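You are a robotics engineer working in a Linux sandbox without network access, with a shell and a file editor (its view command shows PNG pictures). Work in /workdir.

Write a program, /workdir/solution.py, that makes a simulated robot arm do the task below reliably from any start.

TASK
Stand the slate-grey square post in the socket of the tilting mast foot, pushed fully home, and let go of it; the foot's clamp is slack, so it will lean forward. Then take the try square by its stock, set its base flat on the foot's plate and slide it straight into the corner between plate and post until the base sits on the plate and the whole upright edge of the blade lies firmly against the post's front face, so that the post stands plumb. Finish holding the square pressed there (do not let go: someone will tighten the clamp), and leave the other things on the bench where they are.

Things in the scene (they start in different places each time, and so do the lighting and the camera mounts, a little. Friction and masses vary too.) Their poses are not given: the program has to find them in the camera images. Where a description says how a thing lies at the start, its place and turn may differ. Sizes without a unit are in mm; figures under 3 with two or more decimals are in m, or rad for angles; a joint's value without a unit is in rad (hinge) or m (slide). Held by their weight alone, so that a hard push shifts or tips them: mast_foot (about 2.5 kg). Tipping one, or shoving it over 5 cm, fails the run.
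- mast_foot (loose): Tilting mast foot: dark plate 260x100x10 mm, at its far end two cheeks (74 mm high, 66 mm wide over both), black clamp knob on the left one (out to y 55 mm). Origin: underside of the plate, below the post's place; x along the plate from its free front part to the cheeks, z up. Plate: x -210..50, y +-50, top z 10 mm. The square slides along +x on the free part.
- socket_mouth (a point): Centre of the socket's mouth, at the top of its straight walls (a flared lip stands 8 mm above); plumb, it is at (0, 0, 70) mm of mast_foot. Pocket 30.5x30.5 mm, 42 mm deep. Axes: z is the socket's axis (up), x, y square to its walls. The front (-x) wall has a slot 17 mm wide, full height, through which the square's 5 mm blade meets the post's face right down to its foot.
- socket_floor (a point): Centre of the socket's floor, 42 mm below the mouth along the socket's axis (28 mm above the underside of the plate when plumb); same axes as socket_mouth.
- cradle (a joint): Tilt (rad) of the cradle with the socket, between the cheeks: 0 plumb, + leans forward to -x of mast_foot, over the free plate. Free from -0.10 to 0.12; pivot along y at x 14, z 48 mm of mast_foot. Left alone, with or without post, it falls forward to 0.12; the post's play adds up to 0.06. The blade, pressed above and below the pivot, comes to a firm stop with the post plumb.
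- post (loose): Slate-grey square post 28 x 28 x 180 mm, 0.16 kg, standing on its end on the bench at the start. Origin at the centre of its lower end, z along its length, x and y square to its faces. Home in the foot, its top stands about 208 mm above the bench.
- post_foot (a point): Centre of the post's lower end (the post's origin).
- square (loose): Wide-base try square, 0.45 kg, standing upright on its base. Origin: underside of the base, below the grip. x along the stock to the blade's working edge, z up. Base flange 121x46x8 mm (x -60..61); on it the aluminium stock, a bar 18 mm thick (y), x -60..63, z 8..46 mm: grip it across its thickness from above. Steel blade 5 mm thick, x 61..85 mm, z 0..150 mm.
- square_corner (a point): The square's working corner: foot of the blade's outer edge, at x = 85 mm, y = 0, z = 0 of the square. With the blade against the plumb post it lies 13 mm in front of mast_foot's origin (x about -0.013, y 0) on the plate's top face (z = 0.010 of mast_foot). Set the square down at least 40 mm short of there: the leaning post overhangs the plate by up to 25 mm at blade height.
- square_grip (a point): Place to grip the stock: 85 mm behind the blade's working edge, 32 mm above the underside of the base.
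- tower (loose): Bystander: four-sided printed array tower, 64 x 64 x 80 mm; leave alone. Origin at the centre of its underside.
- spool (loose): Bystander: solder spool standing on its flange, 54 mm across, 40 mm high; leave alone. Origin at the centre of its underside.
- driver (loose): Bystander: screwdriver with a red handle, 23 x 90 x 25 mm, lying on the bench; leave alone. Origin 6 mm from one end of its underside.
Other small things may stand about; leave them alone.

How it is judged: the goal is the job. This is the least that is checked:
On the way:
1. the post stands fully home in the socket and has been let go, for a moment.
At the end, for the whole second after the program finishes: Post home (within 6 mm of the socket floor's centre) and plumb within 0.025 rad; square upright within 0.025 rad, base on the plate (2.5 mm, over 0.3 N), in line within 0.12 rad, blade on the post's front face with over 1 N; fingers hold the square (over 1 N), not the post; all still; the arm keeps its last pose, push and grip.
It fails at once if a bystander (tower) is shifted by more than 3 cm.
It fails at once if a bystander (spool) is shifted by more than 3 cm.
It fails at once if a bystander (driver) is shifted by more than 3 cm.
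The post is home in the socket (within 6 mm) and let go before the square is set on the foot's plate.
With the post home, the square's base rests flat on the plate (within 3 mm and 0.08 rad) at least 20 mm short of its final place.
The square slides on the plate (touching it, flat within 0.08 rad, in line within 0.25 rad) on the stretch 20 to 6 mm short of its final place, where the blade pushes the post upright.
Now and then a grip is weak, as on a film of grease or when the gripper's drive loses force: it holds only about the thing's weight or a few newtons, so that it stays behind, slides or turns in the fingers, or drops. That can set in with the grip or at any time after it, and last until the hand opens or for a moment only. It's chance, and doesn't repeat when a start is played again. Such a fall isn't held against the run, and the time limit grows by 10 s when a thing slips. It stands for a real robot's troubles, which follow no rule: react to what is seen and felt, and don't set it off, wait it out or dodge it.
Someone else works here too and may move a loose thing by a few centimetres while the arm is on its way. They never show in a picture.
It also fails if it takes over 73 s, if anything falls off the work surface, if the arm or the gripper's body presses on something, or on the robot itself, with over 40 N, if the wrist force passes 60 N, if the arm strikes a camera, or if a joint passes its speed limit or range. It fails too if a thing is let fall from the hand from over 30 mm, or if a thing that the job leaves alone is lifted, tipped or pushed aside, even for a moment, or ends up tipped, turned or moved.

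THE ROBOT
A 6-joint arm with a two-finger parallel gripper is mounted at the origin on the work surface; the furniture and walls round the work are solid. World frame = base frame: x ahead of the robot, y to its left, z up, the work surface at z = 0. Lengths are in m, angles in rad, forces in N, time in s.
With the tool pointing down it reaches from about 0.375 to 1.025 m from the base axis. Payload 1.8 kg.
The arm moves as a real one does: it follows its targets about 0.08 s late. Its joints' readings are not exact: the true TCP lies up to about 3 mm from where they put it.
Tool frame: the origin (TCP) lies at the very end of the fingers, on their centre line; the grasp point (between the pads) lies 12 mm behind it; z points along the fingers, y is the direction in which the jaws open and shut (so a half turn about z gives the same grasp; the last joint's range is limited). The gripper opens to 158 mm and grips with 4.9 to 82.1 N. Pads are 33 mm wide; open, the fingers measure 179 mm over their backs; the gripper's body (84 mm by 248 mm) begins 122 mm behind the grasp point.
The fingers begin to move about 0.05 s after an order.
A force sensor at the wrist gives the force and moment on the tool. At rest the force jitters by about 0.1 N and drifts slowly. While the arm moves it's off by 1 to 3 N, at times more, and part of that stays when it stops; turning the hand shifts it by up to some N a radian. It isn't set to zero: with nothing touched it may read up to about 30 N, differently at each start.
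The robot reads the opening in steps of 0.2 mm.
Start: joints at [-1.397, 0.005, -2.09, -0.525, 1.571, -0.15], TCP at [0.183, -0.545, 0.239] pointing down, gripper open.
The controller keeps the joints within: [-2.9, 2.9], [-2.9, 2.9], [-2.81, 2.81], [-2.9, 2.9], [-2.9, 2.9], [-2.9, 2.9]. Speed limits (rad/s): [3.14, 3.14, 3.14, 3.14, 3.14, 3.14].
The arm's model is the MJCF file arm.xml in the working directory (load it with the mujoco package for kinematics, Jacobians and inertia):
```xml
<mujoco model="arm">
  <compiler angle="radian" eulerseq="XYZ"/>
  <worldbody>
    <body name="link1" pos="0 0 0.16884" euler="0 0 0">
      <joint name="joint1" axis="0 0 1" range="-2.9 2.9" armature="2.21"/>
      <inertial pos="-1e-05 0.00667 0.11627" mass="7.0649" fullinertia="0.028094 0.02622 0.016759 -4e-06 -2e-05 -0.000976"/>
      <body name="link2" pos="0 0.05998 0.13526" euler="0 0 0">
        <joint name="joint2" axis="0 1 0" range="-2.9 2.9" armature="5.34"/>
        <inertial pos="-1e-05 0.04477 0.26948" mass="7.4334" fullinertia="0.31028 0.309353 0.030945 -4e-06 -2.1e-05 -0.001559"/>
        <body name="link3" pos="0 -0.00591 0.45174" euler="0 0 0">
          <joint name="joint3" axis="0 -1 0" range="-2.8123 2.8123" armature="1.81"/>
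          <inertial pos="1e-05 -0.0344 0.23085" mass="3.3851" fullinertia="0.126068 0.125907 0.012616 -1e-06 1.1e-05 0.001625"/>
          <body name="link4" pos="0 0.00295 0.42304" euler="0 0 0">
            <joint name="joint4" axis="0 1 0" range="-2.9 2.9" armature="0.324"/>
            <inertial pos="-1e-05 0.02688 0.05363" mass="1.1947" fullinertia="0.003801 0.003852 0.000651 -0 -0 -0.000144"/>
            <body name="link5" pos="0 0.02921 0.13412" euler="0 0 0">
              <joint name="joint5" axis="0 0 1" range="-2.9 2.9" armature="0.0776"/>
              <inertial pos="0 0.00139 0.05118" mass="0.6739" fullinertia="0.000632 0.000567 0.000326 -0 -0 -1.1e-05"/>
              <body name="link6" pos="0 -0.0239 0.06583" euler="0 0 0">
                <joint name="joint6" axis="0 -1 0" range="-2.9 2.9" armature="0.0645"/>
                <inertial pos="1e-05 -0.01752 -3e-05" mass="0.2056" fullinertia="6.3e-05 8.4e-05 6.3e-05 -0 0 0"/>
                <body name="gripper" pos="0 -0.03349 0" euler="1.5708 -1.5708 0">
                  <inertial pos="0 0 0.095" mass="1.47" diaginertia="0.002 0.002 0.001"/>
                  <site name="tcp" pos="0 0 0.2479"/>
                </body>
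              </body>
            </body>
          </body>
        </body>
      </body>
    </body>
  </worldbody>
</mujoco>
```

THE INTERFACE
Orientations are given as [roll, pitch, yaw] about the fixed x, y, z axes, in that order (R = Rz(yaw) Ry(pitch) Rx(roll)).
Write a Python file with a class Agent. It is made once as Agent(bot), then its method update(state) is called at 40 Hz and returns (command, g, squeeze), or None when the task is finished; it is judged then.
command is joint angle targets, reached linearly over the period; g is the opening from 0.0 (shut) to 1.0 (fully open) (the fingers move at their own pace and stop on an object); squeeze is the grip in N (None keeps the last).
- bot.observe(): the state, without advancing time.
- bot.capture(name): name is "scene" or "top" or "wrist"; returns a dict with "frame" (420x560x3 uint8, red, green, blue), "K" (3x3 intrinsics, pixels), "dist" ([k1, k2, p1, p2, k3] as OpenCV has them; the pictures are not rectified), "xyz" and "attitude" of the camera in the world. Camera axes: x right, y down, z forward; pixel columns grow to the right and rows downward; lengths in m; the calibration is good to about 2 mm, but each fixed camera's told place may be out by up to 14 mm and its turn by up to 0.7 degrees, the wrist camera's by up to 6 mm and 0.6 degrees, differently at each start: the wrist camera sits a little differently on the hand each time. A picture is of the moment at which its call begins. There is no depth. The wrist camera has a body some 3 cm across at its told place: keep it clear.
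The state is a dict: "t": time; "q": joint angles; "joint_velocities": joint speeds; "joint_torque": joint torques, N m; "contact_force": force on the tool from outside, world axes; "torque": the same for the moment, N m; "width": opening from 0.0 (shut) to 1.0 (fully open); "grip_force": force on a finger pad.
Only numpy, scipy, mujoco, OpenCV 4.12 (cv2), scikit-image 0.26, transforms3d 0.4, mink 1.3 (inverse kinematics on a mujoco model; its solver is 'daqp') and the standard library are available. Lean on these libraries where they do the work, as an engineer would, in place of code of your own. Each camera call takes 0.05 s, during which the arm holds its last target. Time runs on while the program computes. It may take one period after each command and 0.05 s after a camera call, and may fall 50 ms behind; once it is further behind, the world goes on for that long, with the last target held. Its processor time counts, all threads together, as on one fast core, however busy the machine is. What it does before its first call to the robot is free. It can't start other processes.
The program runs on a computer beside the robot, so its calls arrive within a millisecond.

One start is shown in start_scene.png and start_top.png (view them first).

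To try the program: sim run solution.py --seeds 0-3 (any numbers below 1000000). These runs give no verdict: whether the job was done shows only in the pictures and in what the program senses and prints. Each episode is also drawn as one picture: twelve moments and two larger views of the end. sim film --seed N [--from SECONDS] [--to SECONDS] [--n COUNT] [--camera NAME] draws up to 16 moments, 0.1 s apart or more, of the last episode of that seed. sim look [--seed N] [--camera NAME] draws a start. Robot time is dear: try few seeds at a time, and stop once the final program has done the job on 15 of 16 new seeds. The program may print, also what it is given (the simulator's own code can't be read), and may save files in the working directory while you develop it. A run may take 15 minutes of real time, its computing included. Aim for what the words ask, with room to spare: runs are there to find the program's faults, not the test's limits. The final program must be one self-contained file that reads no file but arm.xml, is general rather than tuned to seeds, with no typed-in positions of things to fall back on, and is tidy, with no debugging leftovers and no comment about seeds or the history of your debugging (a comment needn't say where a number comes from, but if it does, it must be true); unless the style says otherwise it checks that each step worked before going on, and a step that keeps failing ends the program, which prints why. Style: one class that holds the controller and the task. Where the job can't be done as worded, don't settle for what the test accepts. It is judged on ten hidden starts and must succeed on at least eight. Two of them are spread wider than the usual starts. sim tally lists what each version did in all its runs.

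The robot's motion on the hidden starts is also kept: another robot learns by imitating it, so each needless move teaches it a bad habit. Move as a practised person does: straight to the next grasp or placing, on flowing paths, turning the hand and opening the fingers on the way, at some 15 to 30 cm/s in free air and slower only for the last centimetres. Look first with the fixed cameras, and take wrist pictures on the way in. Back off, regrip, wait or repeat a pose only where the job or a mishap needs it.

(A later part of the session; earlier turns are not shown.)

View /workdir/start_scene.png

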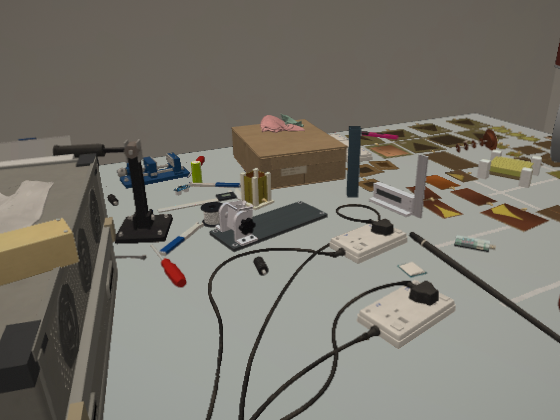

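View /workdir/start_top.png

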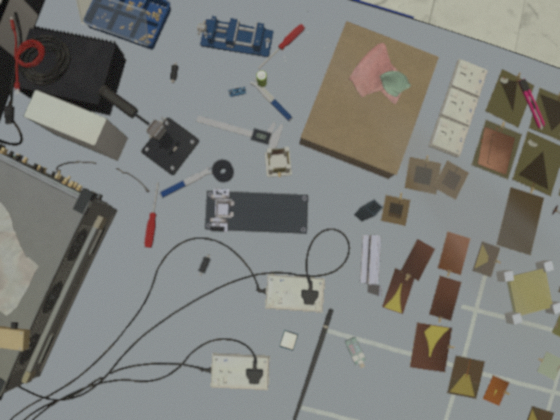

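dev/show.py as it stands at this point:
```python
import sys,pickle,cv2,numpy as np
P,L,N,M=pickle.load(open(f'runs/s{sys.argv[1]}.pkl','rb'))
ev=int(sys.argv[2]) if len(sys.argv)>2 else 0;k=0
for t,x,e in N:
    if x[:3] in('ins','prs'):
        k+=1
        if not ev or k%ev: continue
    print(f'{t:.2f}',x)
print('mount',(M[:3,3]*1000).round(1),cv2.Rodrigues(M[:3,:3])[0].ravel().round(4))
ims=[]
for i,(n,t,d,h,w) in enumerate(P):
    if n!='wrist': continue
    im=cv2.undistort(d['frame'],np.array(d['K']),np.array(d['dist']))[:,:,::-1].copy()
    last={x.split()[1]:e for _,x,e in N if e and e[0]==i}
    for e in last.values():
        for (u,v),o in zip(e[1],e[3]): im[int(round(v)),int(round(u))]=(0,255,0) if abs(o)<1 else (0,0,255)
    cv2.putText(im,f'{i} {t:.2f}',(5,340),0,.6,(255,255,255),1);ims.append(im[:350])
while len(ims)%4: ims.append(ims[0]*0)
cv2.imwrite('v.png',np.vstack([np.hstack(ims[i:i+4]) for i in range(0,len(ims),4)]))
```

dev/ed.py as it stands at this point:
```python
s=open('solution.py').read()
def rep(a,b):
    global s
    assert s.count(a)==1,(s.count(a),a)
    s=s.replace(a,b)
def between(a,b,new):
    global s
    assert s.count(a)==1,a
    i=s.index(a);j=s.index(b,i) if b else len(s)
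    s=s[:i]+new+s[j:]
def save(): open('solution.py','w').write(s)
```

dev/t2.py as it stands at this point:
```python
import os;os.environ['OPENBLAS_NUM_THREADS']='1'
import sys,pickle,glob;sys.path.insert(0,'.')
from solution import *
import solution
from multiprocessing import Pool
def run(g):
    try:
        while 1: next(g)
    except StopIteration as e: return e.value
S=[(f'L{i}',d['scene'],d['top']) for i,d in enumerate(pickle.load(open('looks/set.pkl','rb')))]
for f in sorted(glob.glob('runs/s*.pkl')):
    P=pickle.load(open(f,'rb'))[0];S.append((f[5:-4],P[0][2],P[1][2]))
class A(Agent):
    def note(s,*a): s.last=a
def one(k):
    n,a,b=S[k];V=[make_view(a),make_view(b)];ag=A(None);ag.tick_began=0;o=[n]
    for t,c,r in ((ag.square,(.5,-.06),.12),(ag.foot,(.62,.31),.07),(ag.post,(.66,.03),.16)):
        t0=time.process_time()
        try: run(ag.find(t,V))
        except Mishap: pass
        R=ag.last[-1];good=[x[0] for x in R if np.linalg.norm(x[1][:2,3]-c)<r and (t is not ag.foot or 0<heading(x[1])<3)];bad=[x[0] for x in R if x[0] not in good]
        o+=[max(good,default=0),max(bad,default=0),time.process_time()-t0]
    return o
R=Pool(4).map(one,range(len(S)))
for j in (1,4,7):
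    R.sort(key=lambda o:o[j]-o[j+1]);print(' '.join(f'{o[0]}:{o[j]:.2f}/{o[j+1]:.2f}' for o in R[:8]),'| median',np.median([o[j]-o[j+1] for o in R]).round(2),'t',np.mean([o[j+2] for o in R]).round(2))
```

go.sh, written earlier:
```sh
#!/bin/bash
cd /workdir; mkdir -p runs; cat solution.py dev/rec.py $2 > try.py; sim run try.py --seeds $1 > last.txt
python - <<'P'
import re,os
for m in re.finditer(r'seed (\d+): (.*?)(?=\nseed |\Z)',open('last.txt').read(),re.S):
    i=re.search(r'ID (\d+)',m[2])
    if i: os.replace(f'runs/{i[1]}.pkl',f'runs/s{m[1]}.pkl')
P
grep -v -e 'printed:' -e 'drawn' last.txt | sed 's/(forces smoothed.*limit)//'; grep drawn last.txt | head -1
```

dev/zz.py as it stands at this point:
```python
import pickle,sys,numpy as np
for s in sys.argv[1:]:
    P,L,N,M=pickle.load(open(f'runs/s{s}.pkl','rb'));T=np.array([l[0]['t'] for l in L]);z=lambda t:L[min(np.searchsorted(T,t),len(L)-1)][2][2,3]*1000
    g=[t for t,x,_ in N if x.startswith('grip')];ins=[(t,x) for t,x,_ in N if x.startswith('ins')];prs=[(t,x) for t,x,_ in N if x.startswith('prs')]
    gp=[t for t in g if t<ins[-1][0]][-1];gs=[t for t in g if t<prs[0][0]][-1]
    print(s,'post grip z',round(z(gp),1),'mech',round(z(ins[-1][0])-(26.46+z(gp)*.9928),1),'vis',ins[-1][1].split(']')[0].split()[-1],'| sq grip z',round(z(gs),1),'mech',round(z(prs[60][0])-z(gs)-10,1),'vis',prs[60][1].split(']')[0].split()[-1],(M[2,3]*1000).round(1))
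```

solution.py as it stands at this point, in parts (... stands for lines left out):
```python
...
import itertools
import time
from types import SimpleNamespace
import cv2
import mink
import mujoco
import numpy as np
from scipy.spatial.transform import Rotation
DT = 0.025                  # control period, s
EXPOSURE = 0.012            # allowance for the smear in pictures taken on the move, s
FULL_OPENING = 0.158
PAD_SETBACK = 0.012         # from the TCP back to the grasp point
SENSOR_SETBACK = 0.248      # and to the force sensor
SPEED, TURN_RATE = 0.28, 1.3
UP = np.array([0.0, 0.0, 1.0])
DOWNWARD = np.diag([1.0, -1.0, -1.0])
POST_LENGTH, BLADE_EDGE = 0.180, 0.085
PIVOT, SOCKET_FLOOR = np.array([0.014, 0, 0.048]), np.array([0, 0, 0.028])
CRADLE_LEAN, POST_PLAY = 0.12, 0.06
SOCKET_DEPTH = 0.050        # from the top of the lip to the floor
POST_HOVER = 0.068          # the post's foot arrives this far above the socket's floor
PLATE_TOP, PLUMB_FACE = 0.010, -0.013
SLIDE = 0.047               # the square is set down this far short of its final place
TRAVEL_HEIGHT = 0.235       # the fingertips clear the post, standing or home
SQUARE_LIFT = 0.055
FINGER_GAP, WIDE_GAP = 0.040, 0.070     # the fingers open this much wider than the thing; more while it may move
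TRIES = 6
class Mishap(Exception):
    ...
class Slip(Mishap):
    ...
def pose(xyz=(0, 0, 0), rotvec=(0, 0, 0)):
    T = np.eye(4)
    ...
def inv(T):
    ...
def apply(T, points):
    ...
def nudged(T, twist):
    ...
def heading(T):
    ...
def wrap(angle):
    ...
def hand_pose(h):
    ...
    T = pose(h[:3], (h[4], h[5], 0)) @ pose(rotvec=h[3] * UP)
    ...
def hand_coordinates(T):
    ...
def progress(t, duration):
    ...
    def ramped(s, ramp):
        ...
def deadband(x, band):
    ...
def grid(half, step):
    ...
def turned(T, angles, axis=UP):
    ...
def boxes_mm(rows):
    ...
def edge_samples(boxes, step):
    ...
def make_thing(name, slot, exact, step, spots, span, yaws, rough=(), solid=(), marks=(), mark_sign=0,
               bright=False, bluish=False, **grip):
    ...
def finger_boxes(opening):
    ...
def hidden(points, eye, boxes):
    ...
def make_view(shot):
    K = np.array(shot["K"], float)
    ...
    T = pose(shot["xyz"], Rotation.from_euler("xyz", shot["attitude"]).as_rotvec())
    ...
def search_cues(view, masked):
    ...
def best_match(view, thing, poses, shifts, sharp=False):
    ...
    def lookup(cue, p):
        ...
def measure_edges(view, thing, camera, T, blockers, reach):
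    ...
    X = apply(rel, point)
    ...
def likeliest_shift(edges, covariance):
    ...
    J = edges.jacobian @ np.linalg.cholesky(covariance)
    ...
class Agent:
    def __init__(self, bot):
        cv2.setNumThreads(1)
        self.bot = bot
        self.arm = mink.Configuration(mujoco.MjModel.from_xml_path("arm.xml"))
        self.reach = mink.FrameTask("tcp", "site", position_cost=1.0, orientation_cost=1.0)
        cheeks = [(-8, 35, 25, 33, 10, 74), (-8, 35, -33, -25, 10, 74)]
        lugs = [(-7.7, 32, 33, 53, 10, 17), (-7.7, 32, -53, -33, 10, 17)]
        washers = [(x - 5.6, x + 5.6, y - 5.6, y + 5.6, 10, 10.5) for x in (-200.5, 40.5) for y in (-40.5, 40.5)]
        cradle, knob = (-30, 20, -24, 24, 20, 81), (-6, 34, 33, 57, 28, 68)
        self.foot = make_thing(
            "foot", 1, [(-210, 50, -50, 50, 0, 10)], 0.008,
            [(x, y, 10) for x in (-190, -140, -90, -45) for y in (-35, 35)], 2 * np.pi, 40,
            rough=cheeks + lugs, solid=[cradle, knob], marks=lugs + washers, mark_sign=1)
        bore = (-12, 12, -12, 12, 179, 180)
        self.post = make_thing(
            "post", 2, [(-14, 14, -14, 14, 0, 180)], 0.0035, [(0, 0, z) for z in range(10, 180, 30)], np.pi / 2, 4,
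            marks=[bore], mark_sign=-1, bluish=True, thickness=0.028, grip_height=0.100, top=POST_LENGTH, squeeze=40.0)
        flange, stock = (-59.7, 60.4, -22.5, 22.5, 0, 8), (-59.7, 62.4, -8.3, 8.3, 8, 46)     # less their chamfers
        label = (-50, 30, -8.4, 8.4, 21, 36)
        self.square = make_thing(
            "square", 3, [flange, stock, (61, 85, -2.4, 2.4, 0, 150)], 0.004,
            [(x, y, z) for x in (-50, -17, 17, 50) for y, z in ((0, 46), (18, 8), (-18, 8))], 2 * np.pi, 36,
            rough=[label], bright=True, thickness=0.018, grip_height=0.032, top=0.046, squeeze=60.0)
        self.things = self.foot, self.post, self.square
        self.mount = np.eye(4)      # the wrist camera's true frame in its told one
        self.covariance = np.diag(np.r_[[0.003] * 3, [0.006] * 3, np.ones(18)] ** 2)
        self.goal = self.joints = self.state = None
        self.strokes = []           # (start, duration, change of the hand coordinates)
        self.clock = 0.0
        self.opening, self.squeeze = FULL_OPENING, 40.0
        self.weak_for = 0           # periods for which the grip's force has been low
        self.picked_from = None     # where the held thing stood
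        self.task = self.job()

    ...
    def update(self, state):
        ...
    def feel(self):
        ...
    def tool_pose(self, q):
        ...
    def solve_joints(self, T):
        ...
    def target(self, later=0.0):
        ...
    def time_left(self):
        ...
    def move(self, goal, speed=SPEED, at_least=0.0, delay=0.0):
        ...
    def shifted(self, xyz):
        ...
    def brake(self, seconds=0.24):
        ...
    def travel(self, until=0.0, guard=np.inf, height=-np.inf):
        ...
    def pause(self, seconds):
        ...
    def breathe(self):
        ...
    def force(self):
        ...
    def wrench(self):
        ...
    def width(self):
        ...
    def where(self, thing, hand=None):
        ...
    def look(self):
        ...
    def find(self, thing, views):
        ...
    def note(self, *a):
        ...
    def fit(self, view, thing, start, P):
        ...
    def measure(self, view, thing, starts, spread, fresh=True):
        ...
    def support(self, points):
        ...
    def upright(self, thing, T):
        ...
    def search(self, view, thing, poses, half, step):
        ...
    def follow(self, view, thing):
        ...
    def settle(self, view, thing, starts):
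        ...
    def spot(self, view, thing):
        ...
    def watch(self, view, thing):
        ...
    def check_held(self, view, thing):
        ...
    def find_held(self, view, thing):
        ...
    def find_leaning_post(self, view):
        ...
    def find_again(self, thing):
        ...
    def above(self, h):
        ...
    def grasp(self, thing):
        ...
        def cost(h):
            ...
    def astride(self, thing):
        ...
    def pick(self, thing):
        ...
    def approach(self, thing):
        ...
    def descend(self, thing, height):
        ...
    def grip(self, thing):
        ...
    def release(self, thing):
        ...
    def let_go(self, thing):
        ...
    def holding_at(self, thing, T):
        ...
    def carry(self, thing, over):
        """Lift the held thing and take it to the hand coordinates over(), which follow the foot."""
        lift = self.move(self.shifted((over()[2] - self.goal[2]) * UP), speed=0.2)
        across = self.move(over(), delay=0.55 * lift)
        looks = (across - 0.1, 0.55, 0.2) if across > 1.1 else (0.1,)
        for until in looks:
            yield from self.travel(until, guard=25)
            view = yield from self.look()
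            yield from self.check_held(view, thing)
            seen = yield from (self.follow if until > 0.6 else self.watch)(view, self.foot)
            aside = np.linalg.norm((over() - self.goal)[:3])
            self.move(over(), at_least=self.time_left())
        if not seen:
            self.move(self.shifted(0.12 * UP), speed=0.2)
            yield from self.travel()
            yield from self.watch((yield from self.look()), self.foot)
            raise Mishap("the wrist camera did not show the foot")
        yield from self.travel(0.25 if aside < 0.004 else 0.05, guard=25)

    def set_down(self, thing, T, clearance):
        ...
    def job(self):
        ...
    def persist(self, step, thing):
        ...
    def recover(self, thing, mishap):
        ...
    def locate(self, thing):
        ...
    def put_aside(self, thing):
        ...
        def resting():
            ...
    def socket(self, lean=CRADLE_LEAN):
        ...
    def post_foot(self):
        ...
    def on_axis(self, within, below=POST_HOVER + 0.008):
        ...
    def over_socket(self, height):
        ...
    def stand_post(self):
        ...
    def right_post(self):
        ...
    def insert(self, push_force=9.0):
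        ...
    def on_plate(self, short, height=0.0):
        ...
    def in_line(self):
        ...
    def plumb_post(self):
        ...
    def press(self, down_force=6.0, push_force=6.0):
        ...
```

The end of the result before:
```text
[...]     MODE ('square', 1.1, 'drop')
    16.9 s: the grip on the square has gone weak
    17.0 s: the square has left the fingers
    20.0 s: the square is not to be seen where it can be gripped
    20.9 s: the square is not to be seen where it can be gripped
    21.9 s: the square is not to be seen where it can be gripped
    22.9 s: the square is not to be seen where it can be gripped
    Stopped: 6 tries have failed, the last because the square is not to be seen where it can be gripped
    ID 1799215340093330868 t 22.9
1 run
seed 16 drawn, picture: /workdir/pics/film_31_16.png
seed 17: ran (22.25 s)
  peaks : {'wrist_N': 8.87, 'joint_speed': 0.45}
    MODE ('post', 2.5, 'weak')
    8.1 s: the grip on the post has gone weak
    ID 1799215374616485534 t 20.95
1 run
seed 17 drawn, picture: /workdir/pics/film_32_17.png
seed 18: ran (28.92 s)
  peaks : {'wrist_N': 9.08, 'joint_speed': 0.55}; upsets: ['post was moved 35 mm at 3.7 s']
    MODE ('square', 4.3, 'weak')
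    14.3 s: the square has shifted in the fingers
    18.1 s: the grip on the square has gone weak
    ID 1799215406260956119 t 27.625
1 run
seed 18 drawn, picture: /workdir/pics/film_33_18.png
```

```bash
cd /workdir; python dev/show.py 15 | tail -40 | cut -c1-140; python dev/show.py 17 | sed -n 12,24p| cut -c1-140;  python dev/show.py 18 | tail -42 | cut -c1-140; cp v.png v1.png; python dev/show.py 16 | sed -n 18,45p| cut -c1-140
```

View /workdir/v.png

View /workdir/v1.png

```text
1.98 find foot 1.241
3.08 search post 0.563 [0.68  0.034 0.   ] -2.520
3.08 fit post True 56 [0.966 0.769 0.743] [-0.118  0.201 -0.464] [-0.     0.    -0.002]
3.58 fit post True 138 [0.767 0.847 1.   ] [4.777 1.907 0.329] [-0.     0.    -0.055]
4.05 fit post True 146 [0.746 1.    1.   ] [ 0.463  0.351 -0.022] [-0.    -0.    -0.017]
4.80 grip 0.028 39.512
5.58 fit post True 79 [0.826 1.    0.966] [-0.545  0.077 -0.841] [-0.005 -0.005  0.   ]
6.47 fit post True 82 [0.87  1.    0.966] [-0.016  0.005 -0.327] [-0.001 -0.001  0.   ]
6.50 search foot 0.508 [0.596 0.299 0.   ] 1.505
6.53 fit foot True 64 [0.923 0.806] [ 3.87  -1.861  0.651] [ 0.     0.    -0.014]
6.83 fit post True 82 [0.87  1.    0.966] [-0.062 -0.003 -0.319] [-0.    -0.001  0.   ]
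6.85 fit foot True 93 [1. 1.] [-3.043 -2.13   1.104] [ 0.     0.    -0.009]
10.60 fit post True 84 [0.727 0.955 0.92 ] [0.384 0.825 2.157] [ 0.009 -0.033  0.002]
10.60 home [0.36  1.297 2.201]
11.95 search square 0.377 [ 0.492 -0.057  0.   ] -0.276
11.97 fit square True 181 [0.821 0.732 0.955] [-0.004  1.58  -0.011] [-0.     0.    -0.054]
12.00 fit square True 70 [0.833 0.667 0.454] [-1.734 -1.774 -0.012] [ 0.    -0.    -0.051]
13.15 fit square True 214 [0.971 0.844 0.982] [1.88  3.377 0.073] [ 0.001 -0.     0.006]
13.45 fit square True 203 [0.981 0.651 0.974] [ 0.279 -0.15   0.084] [ 0.    -0.     0.001]
14.00 grip 0.018 59.996
14.57 fit square True 140 [0.835 0.8   1.   ] [-0.173  0.076  0.047] [ 0.001  0.    -0.001]
14.57 fit foot True 35 [1.    0.839] [ 1.136 -0.447  0.552] [0. 0. 0.]
15.25 fit square True 125 [0.818 0.71  0.946] [-0.162  0.012  0.805] [ 0.001  0.003 -0.   ]
15.28 fit square False -31 [0.654 0.444 0.342] [-6.563  0.06   4.832] [ 0.   -0.02  0.  ]
15.28 fit square False 2 [0.76  0.545 0.404] [-2.313  0.031 12.671] [ 0.001 -0.03  -0.001]
15.30 fit square True 133 [0.829 0.71  0.973] [-6.747  0.014  1.038] [ 0.001  0.042 -0.   ]
15.30 fit square False -17 [0.708 0.6   0.309] [0.506 0.047 7.696] [0.    0.007 0.   ]
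15.32 fit square False -3 [0.831 0.667 0.35 ] [2.184 0.069 3.839] [0.    0.009 0.   ]
15.32 heldsearch [ 0.002  0.001 -0.001  0.     1.     0.001]
18.12 fit square True 186 [0.821 0.789 1.   ] [ 1.085 -0.037  0.102] [0.    0.    0.002]
18.60 grip 0.018 59.996
19.80 fit square True 151 [0.763 0.811 0.901] [-1.121  0.005  0.05 ] [-0.     0.    -0.001]
20.35 grip 0.018 59.992
20.93 fit square True 138 [0.804 0.839 0.993] [-0.061  0.002 -0.003] [ 0.     0.001 -0.001]
20.95 fit foot True 38 [1.    0.903] [-1.017 -0.295 -0.062] [ 0.    -0.    -0.001]
22.27 fit square True 102 [0.789 0.645 0.9  ] [-0.041  0.008  0.029] [ 0.  0. -0.]
22.30 fit foot True 37 [0.854 0.8  ] [ 0.94   1.764 -0.536] [0.    0.    0.003]
22.62 fit square True 118 [0.802 0.621 0.952] [-0.032  0.002  0.021] [ 0.  0. -0.]
22.62 fit foot True 48 [1. 1.] [-0.08   0.05  -0.213] [ 0.     0.    -0.002]
mount [ 5.4 -1.9  1.4] [ 0.0083  0.0022 -0.0049]
7.50 fit foot True 82 [1. 1.] [-0.742  0.34   0.351] [-0.     0.     0.005]
7.80 fit post True 112 [1.    1.    0.986] [ 0.006 -0.002  0.004] [-0.  0. -0.]
7.83 fit foot True 92 [1. 1.] [-0.092  0.337  0.234] [-0.  0.  0.]
8.18 fit post True 110 [0.982 0.933 1.   ] [ 0.052 -0.024  0.211] [-0.001  0.    -0.   ]
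8.20 fit post False -19 [0.553 0.093 0.612] [ 1.38   0.021 -1.235] [-0.    -0.011  0.   ]
8.20 fit post False 19 [0.364 0.087 0.802] [-0.047 -0.069  3.396] [-0.    -0.054 -0.   ]
8.22 fit post True 110 [0.982 0.933 1.   ] [ 0.059 -0.026  5.79 ] [-0. -0. -0.]
8.22 fit post True 58 [0.895 0.609 0.899] [-5.115 -0.04  10.03 ] [-0.001  0.075  0.   ]
8.25 fit post False -36 [0.318 0.811 0.366] [-0.28  -0.046  1.054] [-0.     0.002 -0.   ]
8.25 heldsearch [ 0.     0.     0.001 -0.     1.     0.   ]
11.30 fit post True 85 [0.727 0.93  0.934] [-0.618  0.639 -0.774] [0.006 0.014 0.007]
11.30 home [-0.619  0.981 -0.792]
12.82 search square 0.625 [ 0.49 -0.06  0.  ] -0.349
5.80 fit post True 72 [0.917 1.    0.974] [ 0.161 -0.019  0.722] [ 0.003 -0.001 -0.001]
6.62 fit post True 78 [1. 1. 1.] [0.096 0.002 0.233] [0.001 0.    0.   ]
6.65 search foot 0.641 [0.607 0.318 0.   ] 1.597
6.67 fit foot True 79 [0.962 0.983] [-0.1    0.367 -0.09 ] [ 0.    -0.     0.004]
6.97 fit post True 78 [1. 1. 1.] [0.049 0.002 0.15 ] [0. 0. 0.]
6.97 fit foot True 91 [1. 1.] [-2.478 -0.429  0.372] [-0.     0.    -0.003]
10.15 fit post True 91 [0.955 1.    0.894] [-0.89   0.518 -2.145] [ 0.007 -0.002  0.001]
10.15 home [-0.877  0.837 -2.189]
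11.68 search square 0.679 [ 0.472 -0.077  0.   ] -0.640
11.70 fit square True 269 [0.922 1.    0.977] [ 0.128  0.279 -0.064] [-0.001  0.     0.002]
11.72 fit square True 78 [0.817 0.545 0.421] [-2.647 -0.429  0.003] [ 0.001 -0.     0.011]
12.90 fit square True 268 [1.    0.963 0.974] [ 0.644  2.467 -0.061] [0.    0.    0.001]
13.20 fit square True 247 [0.976 0.955 0.936] [0.087 0.014 0.007] [0. 0. 0.]
13.72 grip 0.018 59.891
14.30 fit square False -43 [0.615 0.    0.298] [ 0.157 -0.008 -0.02 ] [0.    0.    0.001]
14.45 fit square False 47 [0.885 0.143 0.594] [-3.291 -0.017 -6.949] [-0.     0.072  0.   ]
14.47 fit square True 24 [0.847 0.824 0.439] [ 1.562 -0.004 -8.481] [ 0.    -0.068 -0.001]
14.50 fit square True 153 [0.967 0.923 1.   ] [-0.544 -0.009 -7.678] [ 0.001  0.039 -0.   ]
14.50 fit square True 70 [0.927 0.667 0.611] [-0.401 -0.009 -1.992] [ 0.001  0.108 -0.   ]
14.53 fit square False -40 [0.626 0.387 0.367] [-0.225  0.015  4.138] [-0.     0.01   0.001]
14.55 fit square False -31 [0.764 0.452 0.291] [-1.185 -0.008 -3.921] [ 0.     0.012 -0.   ]
14.55 heldsearch [ 0.198 -0.009 -0.001 -0.     0.98  -0.001]
16.55 fit square True 234 [0.969 0.941 0.96 ] [ 0.529  0.296 -0.007] [-0.     0.    -0.002]
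17.27 grip 0.018 59.972
17.85 fit square True 162 [0.966 1.    1.   ] [ 0.643 -0.012  0.033] [ 0.002  0.    -0.002]
17.85 fit foot True 25 [1. 1.] [ 3.896 -2.071  0.61 ] [0.    0.    0.001]
18.30 fit square True 170 [1.    0.909 0.98 ] [-2.17   0.016 -1.074] [-0.     0.072  0.   ]
18.32 fit square False 16 [0.85  0.706 0.315] [ 1.491  0.003 -1.884] [-0.    -0.077 -0.001]
18.35 fit square True 170 [1.    0.909 0.98 ] [-0.477  0.017 -3.37 ] [-0.    -0.047  0.   ]
18.35 fit square True 170 [1.    0.909 0.98 ] [-0.035  0.017 -0.572] [-0.    -0.007  0.   ]
18.38 fit square False -50 [0.703 0.118 0.154] [-1.585 -0.017  2.73 ] [0.   0.01 0.  ]
18.40 fit square False -47 [0.736 0.214 0.233] [ 0.644 -0.002 -6.623] [-0.001  0.037  0.   ]
18.40 heldsearch [ 0.072 -0.002  0.     0.     0.997 -0.001]
20.82 fit square True 209 [0.826 1.    1.   ] [ 1.361  0.36  -0.116] [-0.001  0.    -0.   ]
21.38 grip 0.018 59.908
21.95 fit square True 162 [1. 1. 1.] [-0.134 -0.016 -0.012] [-0.     0.     0.001]
21.98 fit foot True 25 [1. 1.] [ 0.546 -0.3    0.012] [ 0. -0. -0.]
23.62 fit square True 62 [0.969 0.667 0.565] [0.036 0.019 0.03 ] [ 0. -0.  0.]
23.65 fit foot True 52 [0.979 1.   ] [-3.85  -2.32  -0.254] [0.    0.    0.001]
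23.98 fit square True 103 [0.971 0.727 0.8  ] [-0.014  0.002  0.019] [ 0. -0.  0.]
24.00 fit foot True 49 [1. 1.] [-0.859 -0.822 -0.068] [ 0.    -0.    -0.004]
mount [-1.1 -3.   0.7] [ 0.0018  0.0018 -0.0048]
12.15 fit post True 81 [0.727 0.864 0.94 ] [-0.306  0.1   -1.162] [0.003 0.018 0.011]
12.15 home [-0.297  0.143 -1.179]
13.53 search square 0.457 [ 0.529 -0.06   0.   ] -0.175
13.55 fit square True 256 [0.96  0.878 0.993] [-0.054 -0.613 -0.003] [-0.     0.     0.013]
13.57 fit square False 93 [0.935 0.567 0.289] [-1.373  0.549  0.012] [ 0.    -0.     0.016]
14.72 fit square True 167 [0.77  0.833 0.974] [ 0.961  0.688 -0.006] [-0.001 -0.     0.001]
15.03 fit square True 180 [0.817 0.844 0.949] [ 0.119  0.067 -0.013] [-0.    -0.     0.001]
15.57 grip 0.018 59.958
16.15 fit square True 137 [0.933 0.846 1.   ] [ 0.004 -0.008 -0.005] [-0.001  0.    -0.001]
16.15 fit foot True 41 [1. 1.] [ 2.292 -1.286 -0.029] [-0.     0.     0.001]
16.98 fit square False -99 [0.408 0.48  0.193] [-4.184  0.172 -0.958] [-0.001 -0.005  0.001]
17.00 fit square False -147 [0.241 0.5   0.128] [-1.361  0.059  0.17 ] [ 0.    -0.029  0.   ]
17.00 fit square False -153 [0.245 0.533 0.   ] [-0.93  -0.05   3.553] [0.   0.03 0.  ]
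17.38 fit square False -188 [0.122 0.    0.   ] [ 0.     7.349 -0.003] [ 0.    -0.    -0.032]
17.40 fit square False -193 [0.129 0.    0.054] [ 0.215  8.445 -1.029] [ 0.027 -0.034 -0.062]
17.43 search square 0.191 [0.604 0.008 0.   ] 1.183
17.45 fit square False -60 [0.355 0.154 0.431] [-5.312  0.109  0.011] [ 0.    0.   -0.02]
17.45 fit square False -61 [0.357 0.263 0.522] [-5.698 -1.954 -0.018] [ 0.    -0.     0.033]
17.48 fit square False -79 [0.281 0.143 0.355] [-3.162  0.056 -0.034] [-0.072  0.019 -0.073]
17.48 fit square False -61 [0.393 0.293 0.348] [-4.516 -1.21  -1.593] [ 0.019 -0.054  0.032]
19.93 fit foot True 75 [0.992 0.844] [-1.748  0.625 -0.074] [0. 0. 0.]
20.00 again 0.161 [[ 0.341 -0.94   0.     0.729]
 [ 0.94   0.341  0.    -0.027]
 [ 0.     0.     1.     0.   ]
 [ 0.     0.     0.     1.   ]]
20.00 fit square False -88 [0.484 0.435 0.562] [ 0.141  0.541 -0.011] [ 0.001  0.    -0.003]
20.02 fit square False -99 [0.48  0.417 0.462] [ 0.334  0.708 -1.439] [ 0.021 -0.015  0.003]
20.27 fit square False -205 [0.192 0.    0.   ] [-0.     0.736  0.   ] [-0.    -0.     0.006]
```

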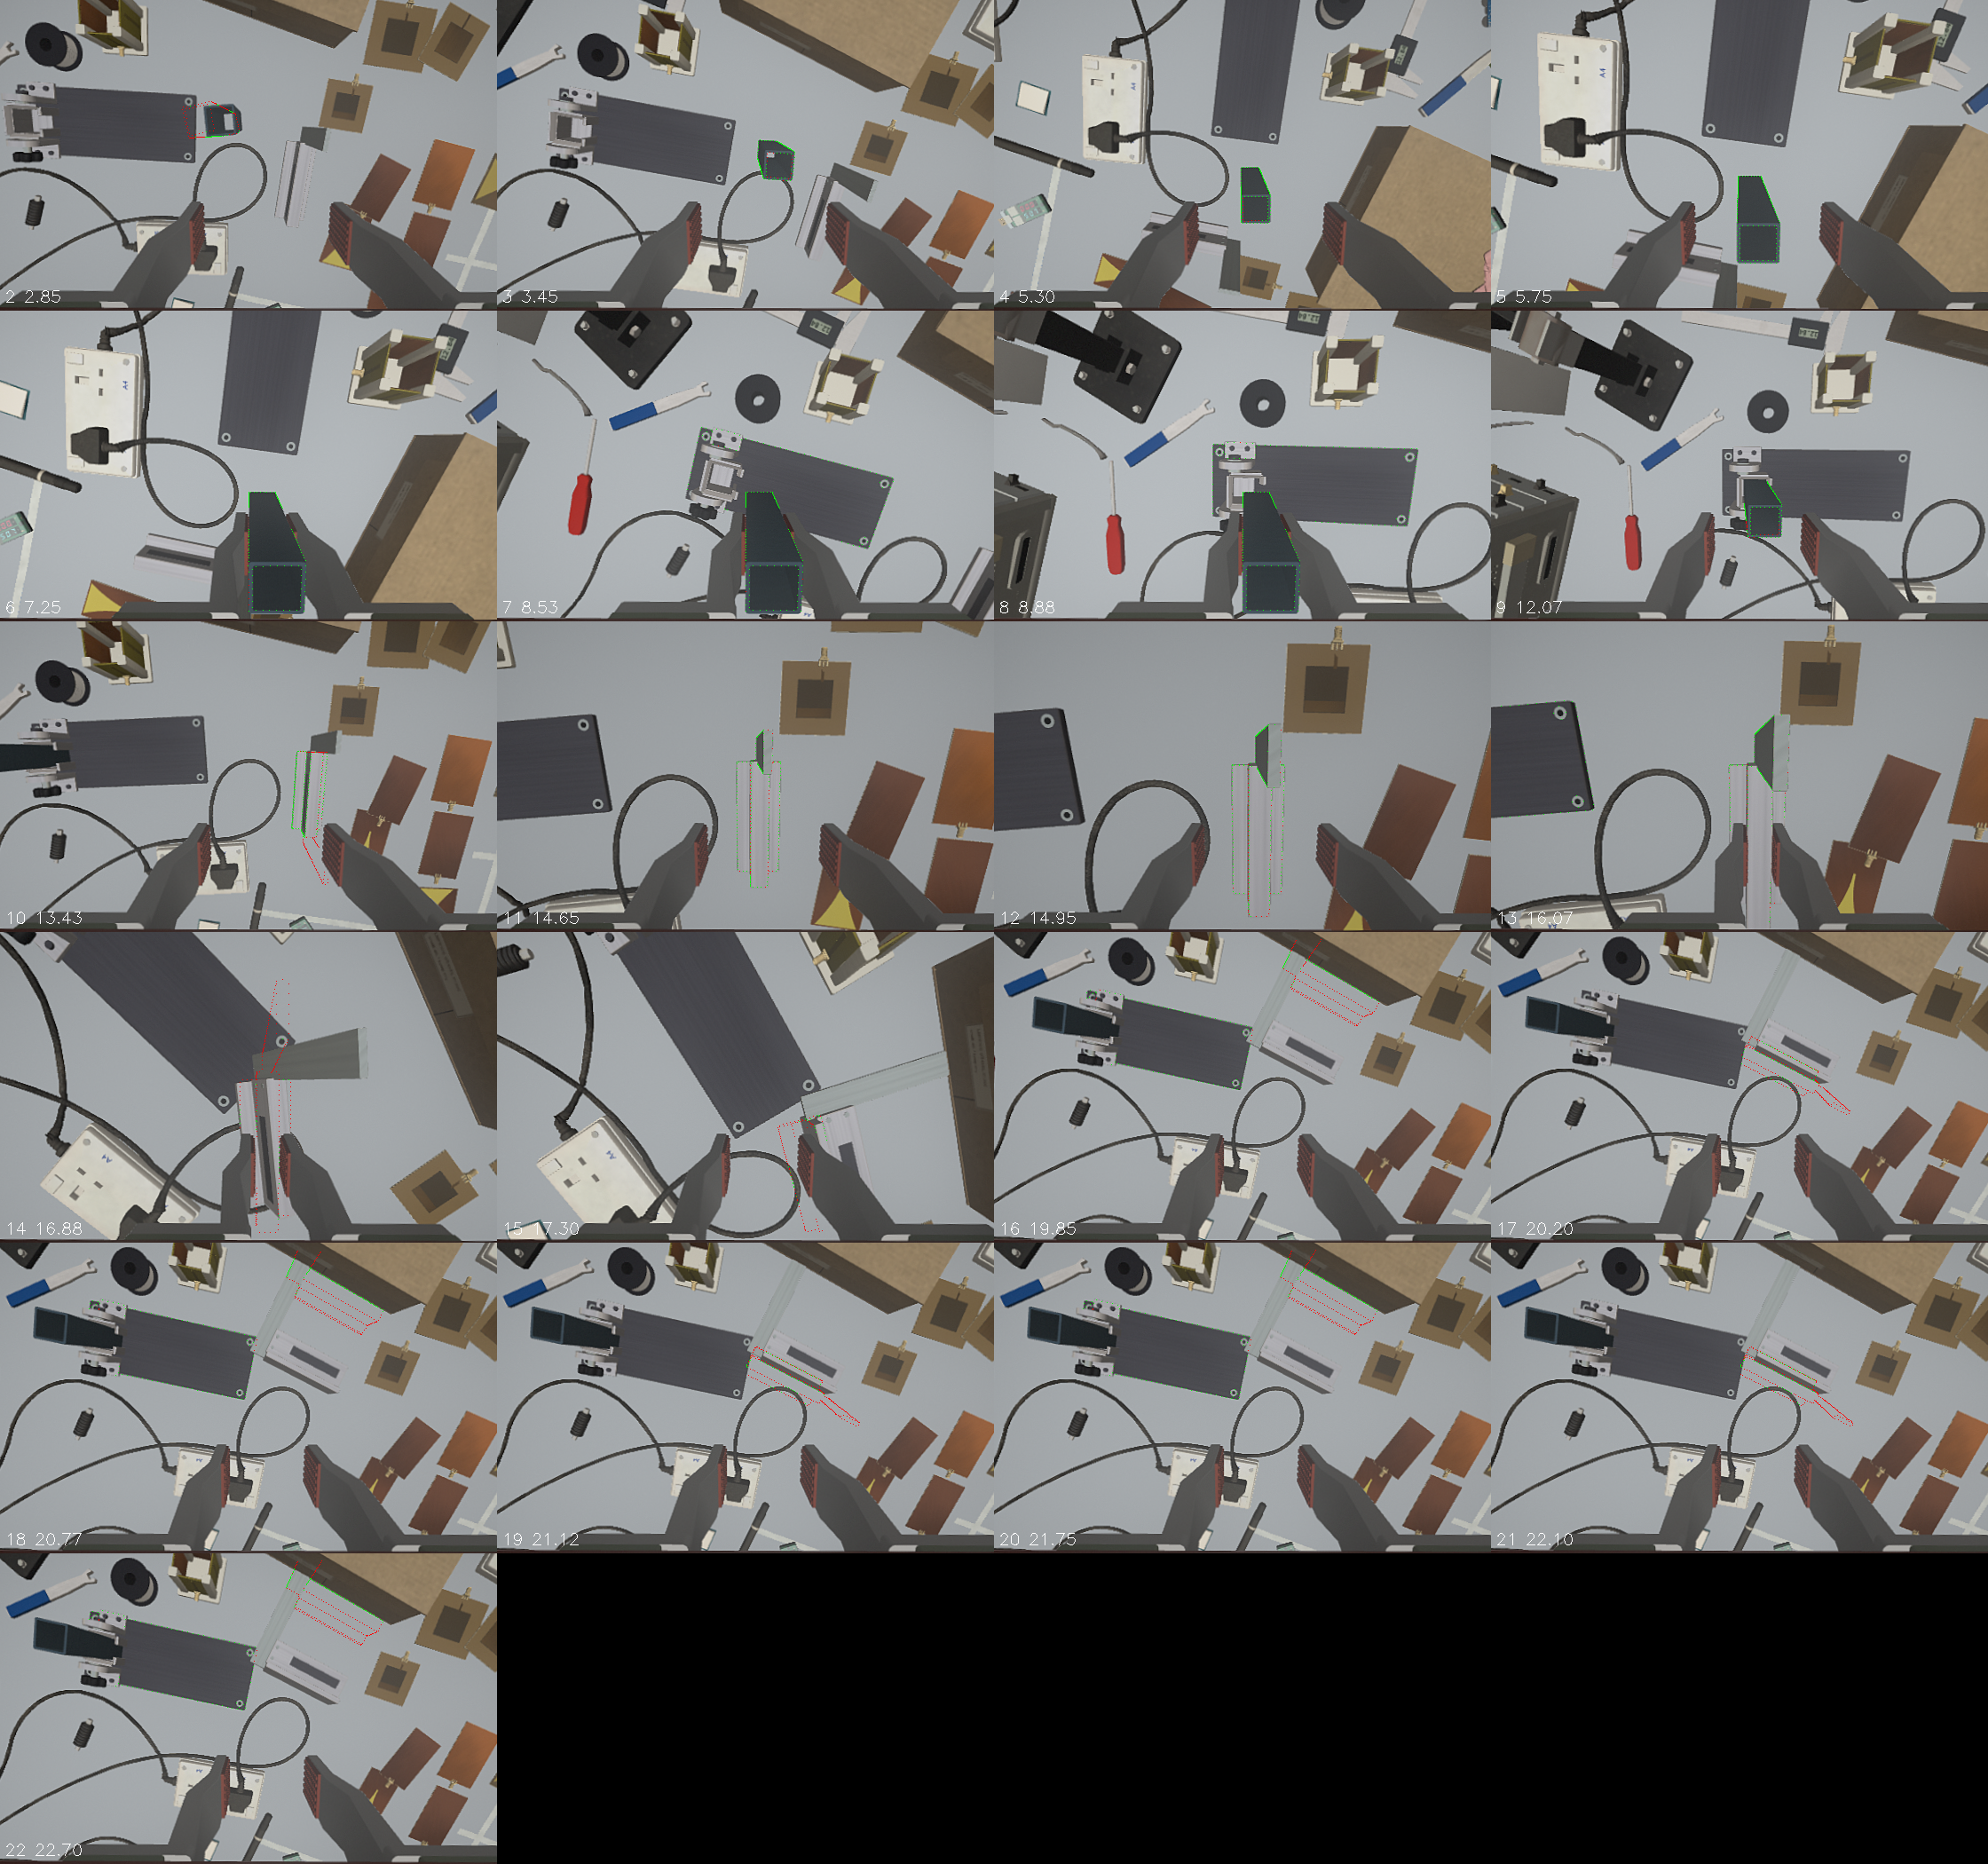

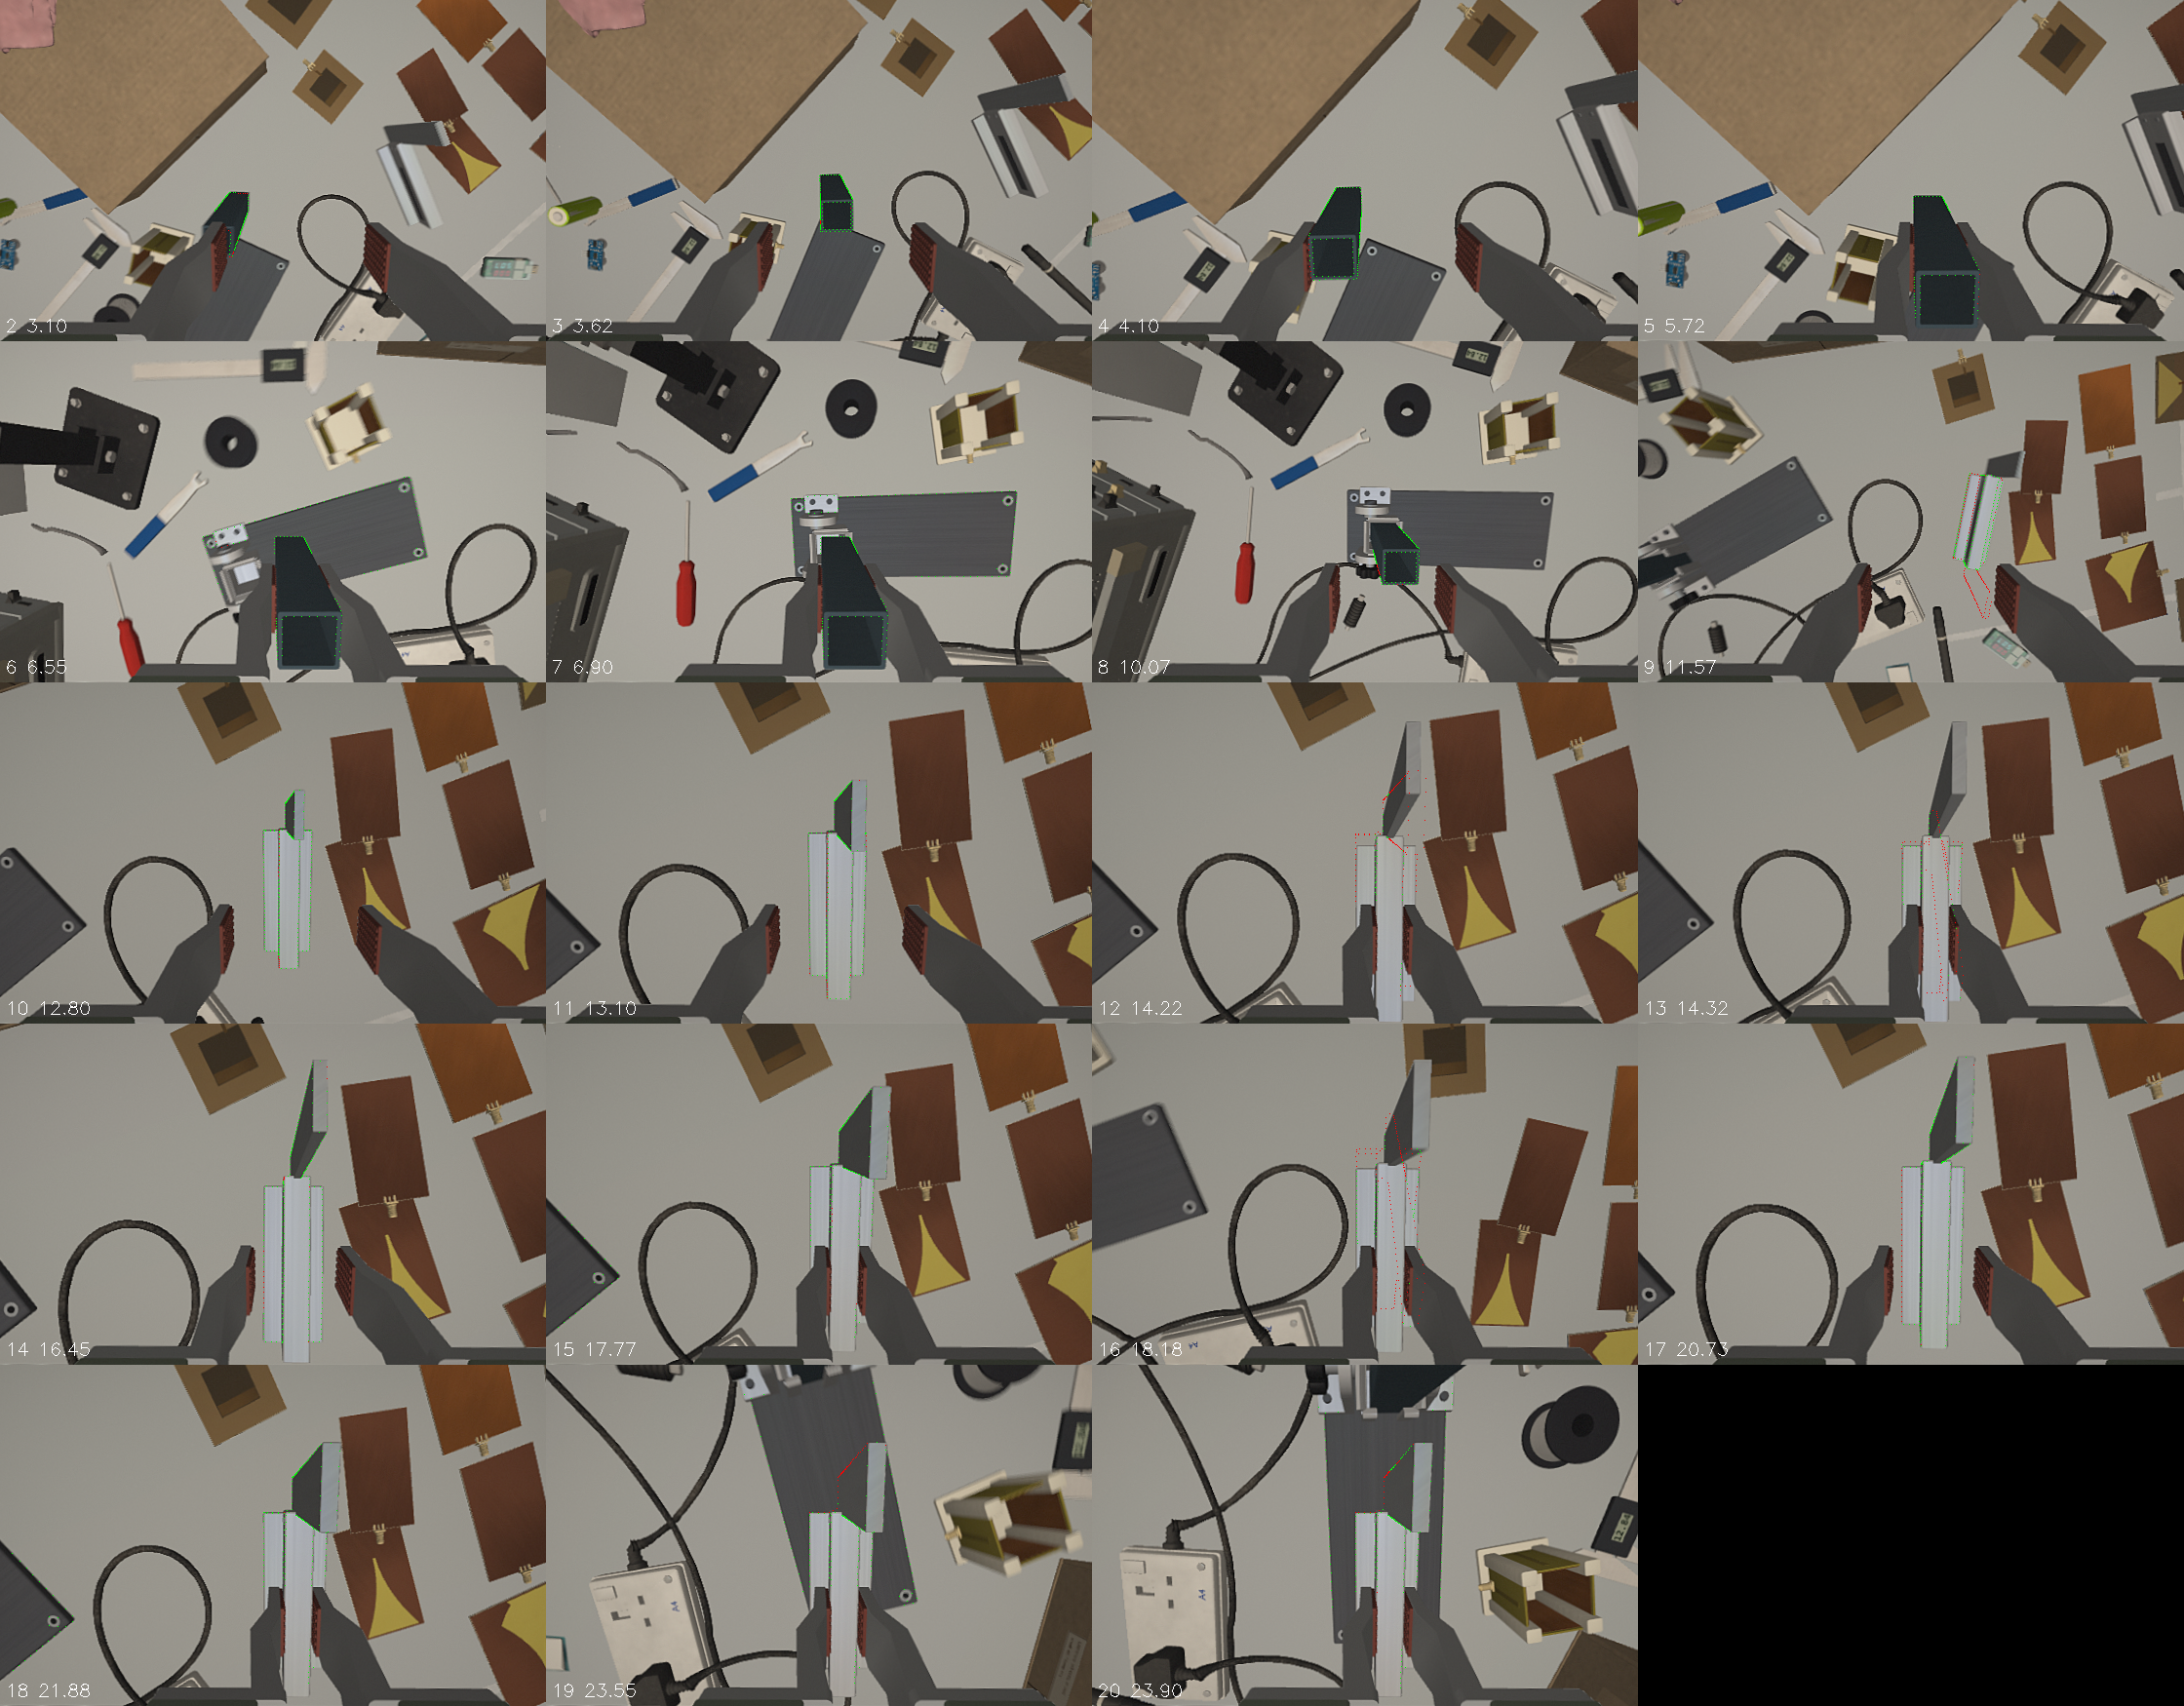

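```bash
cd /workdir; cat > dev/e8.py <<'E'
import sys;sys.path.insert(0,'dev')
from ed import *
rep('''0.0035, [(0, 0, z) for z in range(10, 180, 30)], np.pi / 2, 4,
''','''0.0035,
            [(9 * k, -9 * k, z) for z in (20, 70, 120, 170) for k in (-1, 1)], np.pi / 2, 4,
''')
rep("(across - 0.1, 0.55, 0.2) if","(across - 0.1, 0.55, 0.15) if")
save()
E
python dev/e8.py; python dev/t2.py; cat > dev/sum.py <<'E'
import pickle,sys,re,numpy as np
num=lambda x:np.array(re.findall(r'-?\d+\.?\d*(?:e[-+]\d+)?',x),float)
for s in sys.argv[1:]:
    P,L,N,M=pickle.load(open(f'runs/s{s}.pkl','rb'))
    I=np.array([np.r_[t,num(x)] for t,x,_ in N if x[:3]=='ins']);R=np.array([np.r_[t,num(x)] for t,x,_ in N if x[:3]=='prs'])
    if not len(I) or not len(R): print(s,'incomplete');continue
    m=(I[:,3]>5);home=[x for _,x,_ in N if x[:4]=='home'][-1]
    k=np.where(np.diff(R[:,0])>.2)[0];R=R[k[-1]+1:] if len(k) else R
    w=(R[:,1]<22)&(R[:,1]>4);e=R[-5:].mean(0)
    print(f'{s:>4} T={L[-1][0]["t"]:.1f} ins: lat {np.hypot(I[m,4],I[m,5]).max():.1f} ax {I[m,6].max():.1f} endh {I[-1,3]:.1f} F {I[-1,6]:.1f} {home} | slide minFz {R[w,6].min():.1f} cop {np.abs(R[w,7]).max():.0f} short {e[1]:.1f} y {e[2]:.1f} z {e[3]:.1f} F {e[4:7].round(1)} drag {e[9]:.1f} dtilt {(R[-1,-2:]-R[0,-2:]).round(3)} badfits',sum('False' in x and 'square' not in x for _,x,_ in N))
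E
dev/go.sh 20-27; python dev/sum.py 15 $(seq 20 27)
```

```text
L38:0.78/0.63 L25:0.75/0.58 L36:0.77/0.58 s16:0.76/0.57 L16:0.79/0.57 L27:0.82/0.59 L15:0.79/0.56 s1:0.80/0.57 | median 0.41 t 0.92
s18:1.25/0.96 L31:1.25/0.95 L47:1.34/1.03 s1:1.26/0.96 s16:1.26/0.92 L18:1.31/0.97 L19:1.34/0.99 L27:1.31/0.96 | median 0.42 t 0.49
s18:1.83/1.33 L20:1.74/1.22 L28:1.78/1.24 L38:1.72/1.17 L17:1.82/1.24 L35:1.80/1.21 s16:1.73/1.14 s2:1.80/1.22 | median 0.66 t 0.1
seed 20: ran (22.27 s)
  peaks : {'wrist_N': 11.11, 'joint_speed': 0.52}; upsets: ['post was moved 26 mm at 2.3 s']
    ID 1799215539695805290 t 20.975
seed 21: ran (20.85 s)
  peaks : {'wrist_N': 10.53, 'joint_speed': 0.36}
    ID 1799215539908484734 t 19.55
seed 22: ran (22.07 s)
  peaks : {'wrist_N': 10.52, 'joint_speed': 0.53}
    ID 1799215539761635446 t 20.775
seed 23: ran (22.25 s)
  peaks : {'wrist_N': 9.29, 'joint_speed': 0.36}; upsets: ['post was moved 27 mm at 2.8 s']
    5.1 s: the grip on the post has gone weak
    ID 1799215540323916494 t 20.95
seed 24: ran (21.52 s)
  peaks : {'wrist_N': 10.8, 'joint_speed': 0.47}; upsets: ['post was moved 35 mm at 2.6 s']
    ID 1799215562811024539 t 20.225
seed 25: ran (21.15 s)
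  peaks : {'wrist_N': 10.41, 'joint_speed': 0.34}
    ID 1799215563579435889 t 19.85
seed 26: ran (20.87 s)
  peaks : {'wrist_N': 8.62, 'joint_speed': 0.36}
    ID 1799215564330416001 t 19.575
seed 27: ran (20.72 s)
  peaks : {'wrist_N': 11.53, 'joint_speed': 0.3}; upsets: ['post was moved 32 mm at 2.7 s']
    ID 1799215568400408237 t 19.425
8 run
seed 20 drawn, picture: /workdir/pics/film_41_20.png
  15 T=26.2 ins: lat 5.8 ax 6.5 endh -4.3 F 11.0 home [0.36  1.297 2.201] | slide minFz 7.2 cop 13 short -0.6 y 0.3 z 11.0 F [-7.3  2.5  8.4] drag 1.8 dtilt [0.006 0.   ] badfits 0
  20 T=21.0 ins: lat 1.3 ax 0.7 endh -0.6 F 10.8 home [-0.779  0.773 -3.009] | slide minFz 7.0 cop 28 short -1.6 y 0.2 z 11.1 F [-7.   2.4  7.9] drag 1.4 dtilt [0.002 0.001] badfits 0
  21 T=19.6 ins: lat 1.2 ax 0.8 endh -0.3 F 10.1 home [-0.593  0.91  -1.957] | slide minFz 7.7 cop 14 short -0.7 y 0.5 z 10.3 F [-6.7  2.   7.7] drag 1.4 dtilt [0.001 0.001] badfits 0
  22 T=20.8 ins: lat 1.4 ax 0.6 endh -0.6 F 9.6 home [-0.756  0.699 -2.489] | slide minFz 7.2 cop 28 short -0.7 y 0.3 z 10.9 F [-7.3  2.5  7.6] drag 1.9 dtilt [0.001 0.   ] badfits 0
  23 T=20.9 ins: lat 1.1 ax 1.1 endh 0.1 F 9.9 home [-0.535  1.084 -0.797] | slide minFz 7.0 cop 26 short 0.0 y 0.6 z 9.9 F [-7.6  2.5  9.4] drag 2.3 dtilt [0.002 0.   ] badfits 0
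  24 T=20.2 ins: lat 4.7 ax 6.9 endh -1.0 F 9.4 home [ 0.036  1.628 -0.72 ] | slide minFz 6.8 cop 15 short -0.7 y 0.2 z 10.7 F [-6.8  1.9  6.6] drag 1.3 dtilt [0.004 0.002] badfits 0
  25 T=19.9 ins: lat 2.1 ax 2.1 endh 1.4 F 10.6 home [ 0.3    1.543 -0.404] | slide minFz 7.1 cop 17 short -0.6 y 0.7 z 10.1 F [-7.4  2.9  9.2] drag 1.9 dtilt [-0.001  0.001] badfits 0
  26 T=19.6 ins: lat 3.3 ax 4.4 endh 0.2 F 7.5 home [-0.788  1.07  -0.16 ] | slide minFz 7.9 cop 16 short -0.8 y 0.4 z 10.7 F [-7.3  2.1  7.3] drag 2.0 dtilt [0.004 0.   ] badfits 0
  27 T=19.4 ins: lat 2.7 ax 4.6 endh -1.9 F 10.3 home [-0.717  1.039 -2.512] | slide minFz 6.7 cop 19 short -0.6 y 0.3 z 9.7 F [-7.4  2.2  7.7] drag 1.8 dtilt [0.005 0.   ] badfits 0
```

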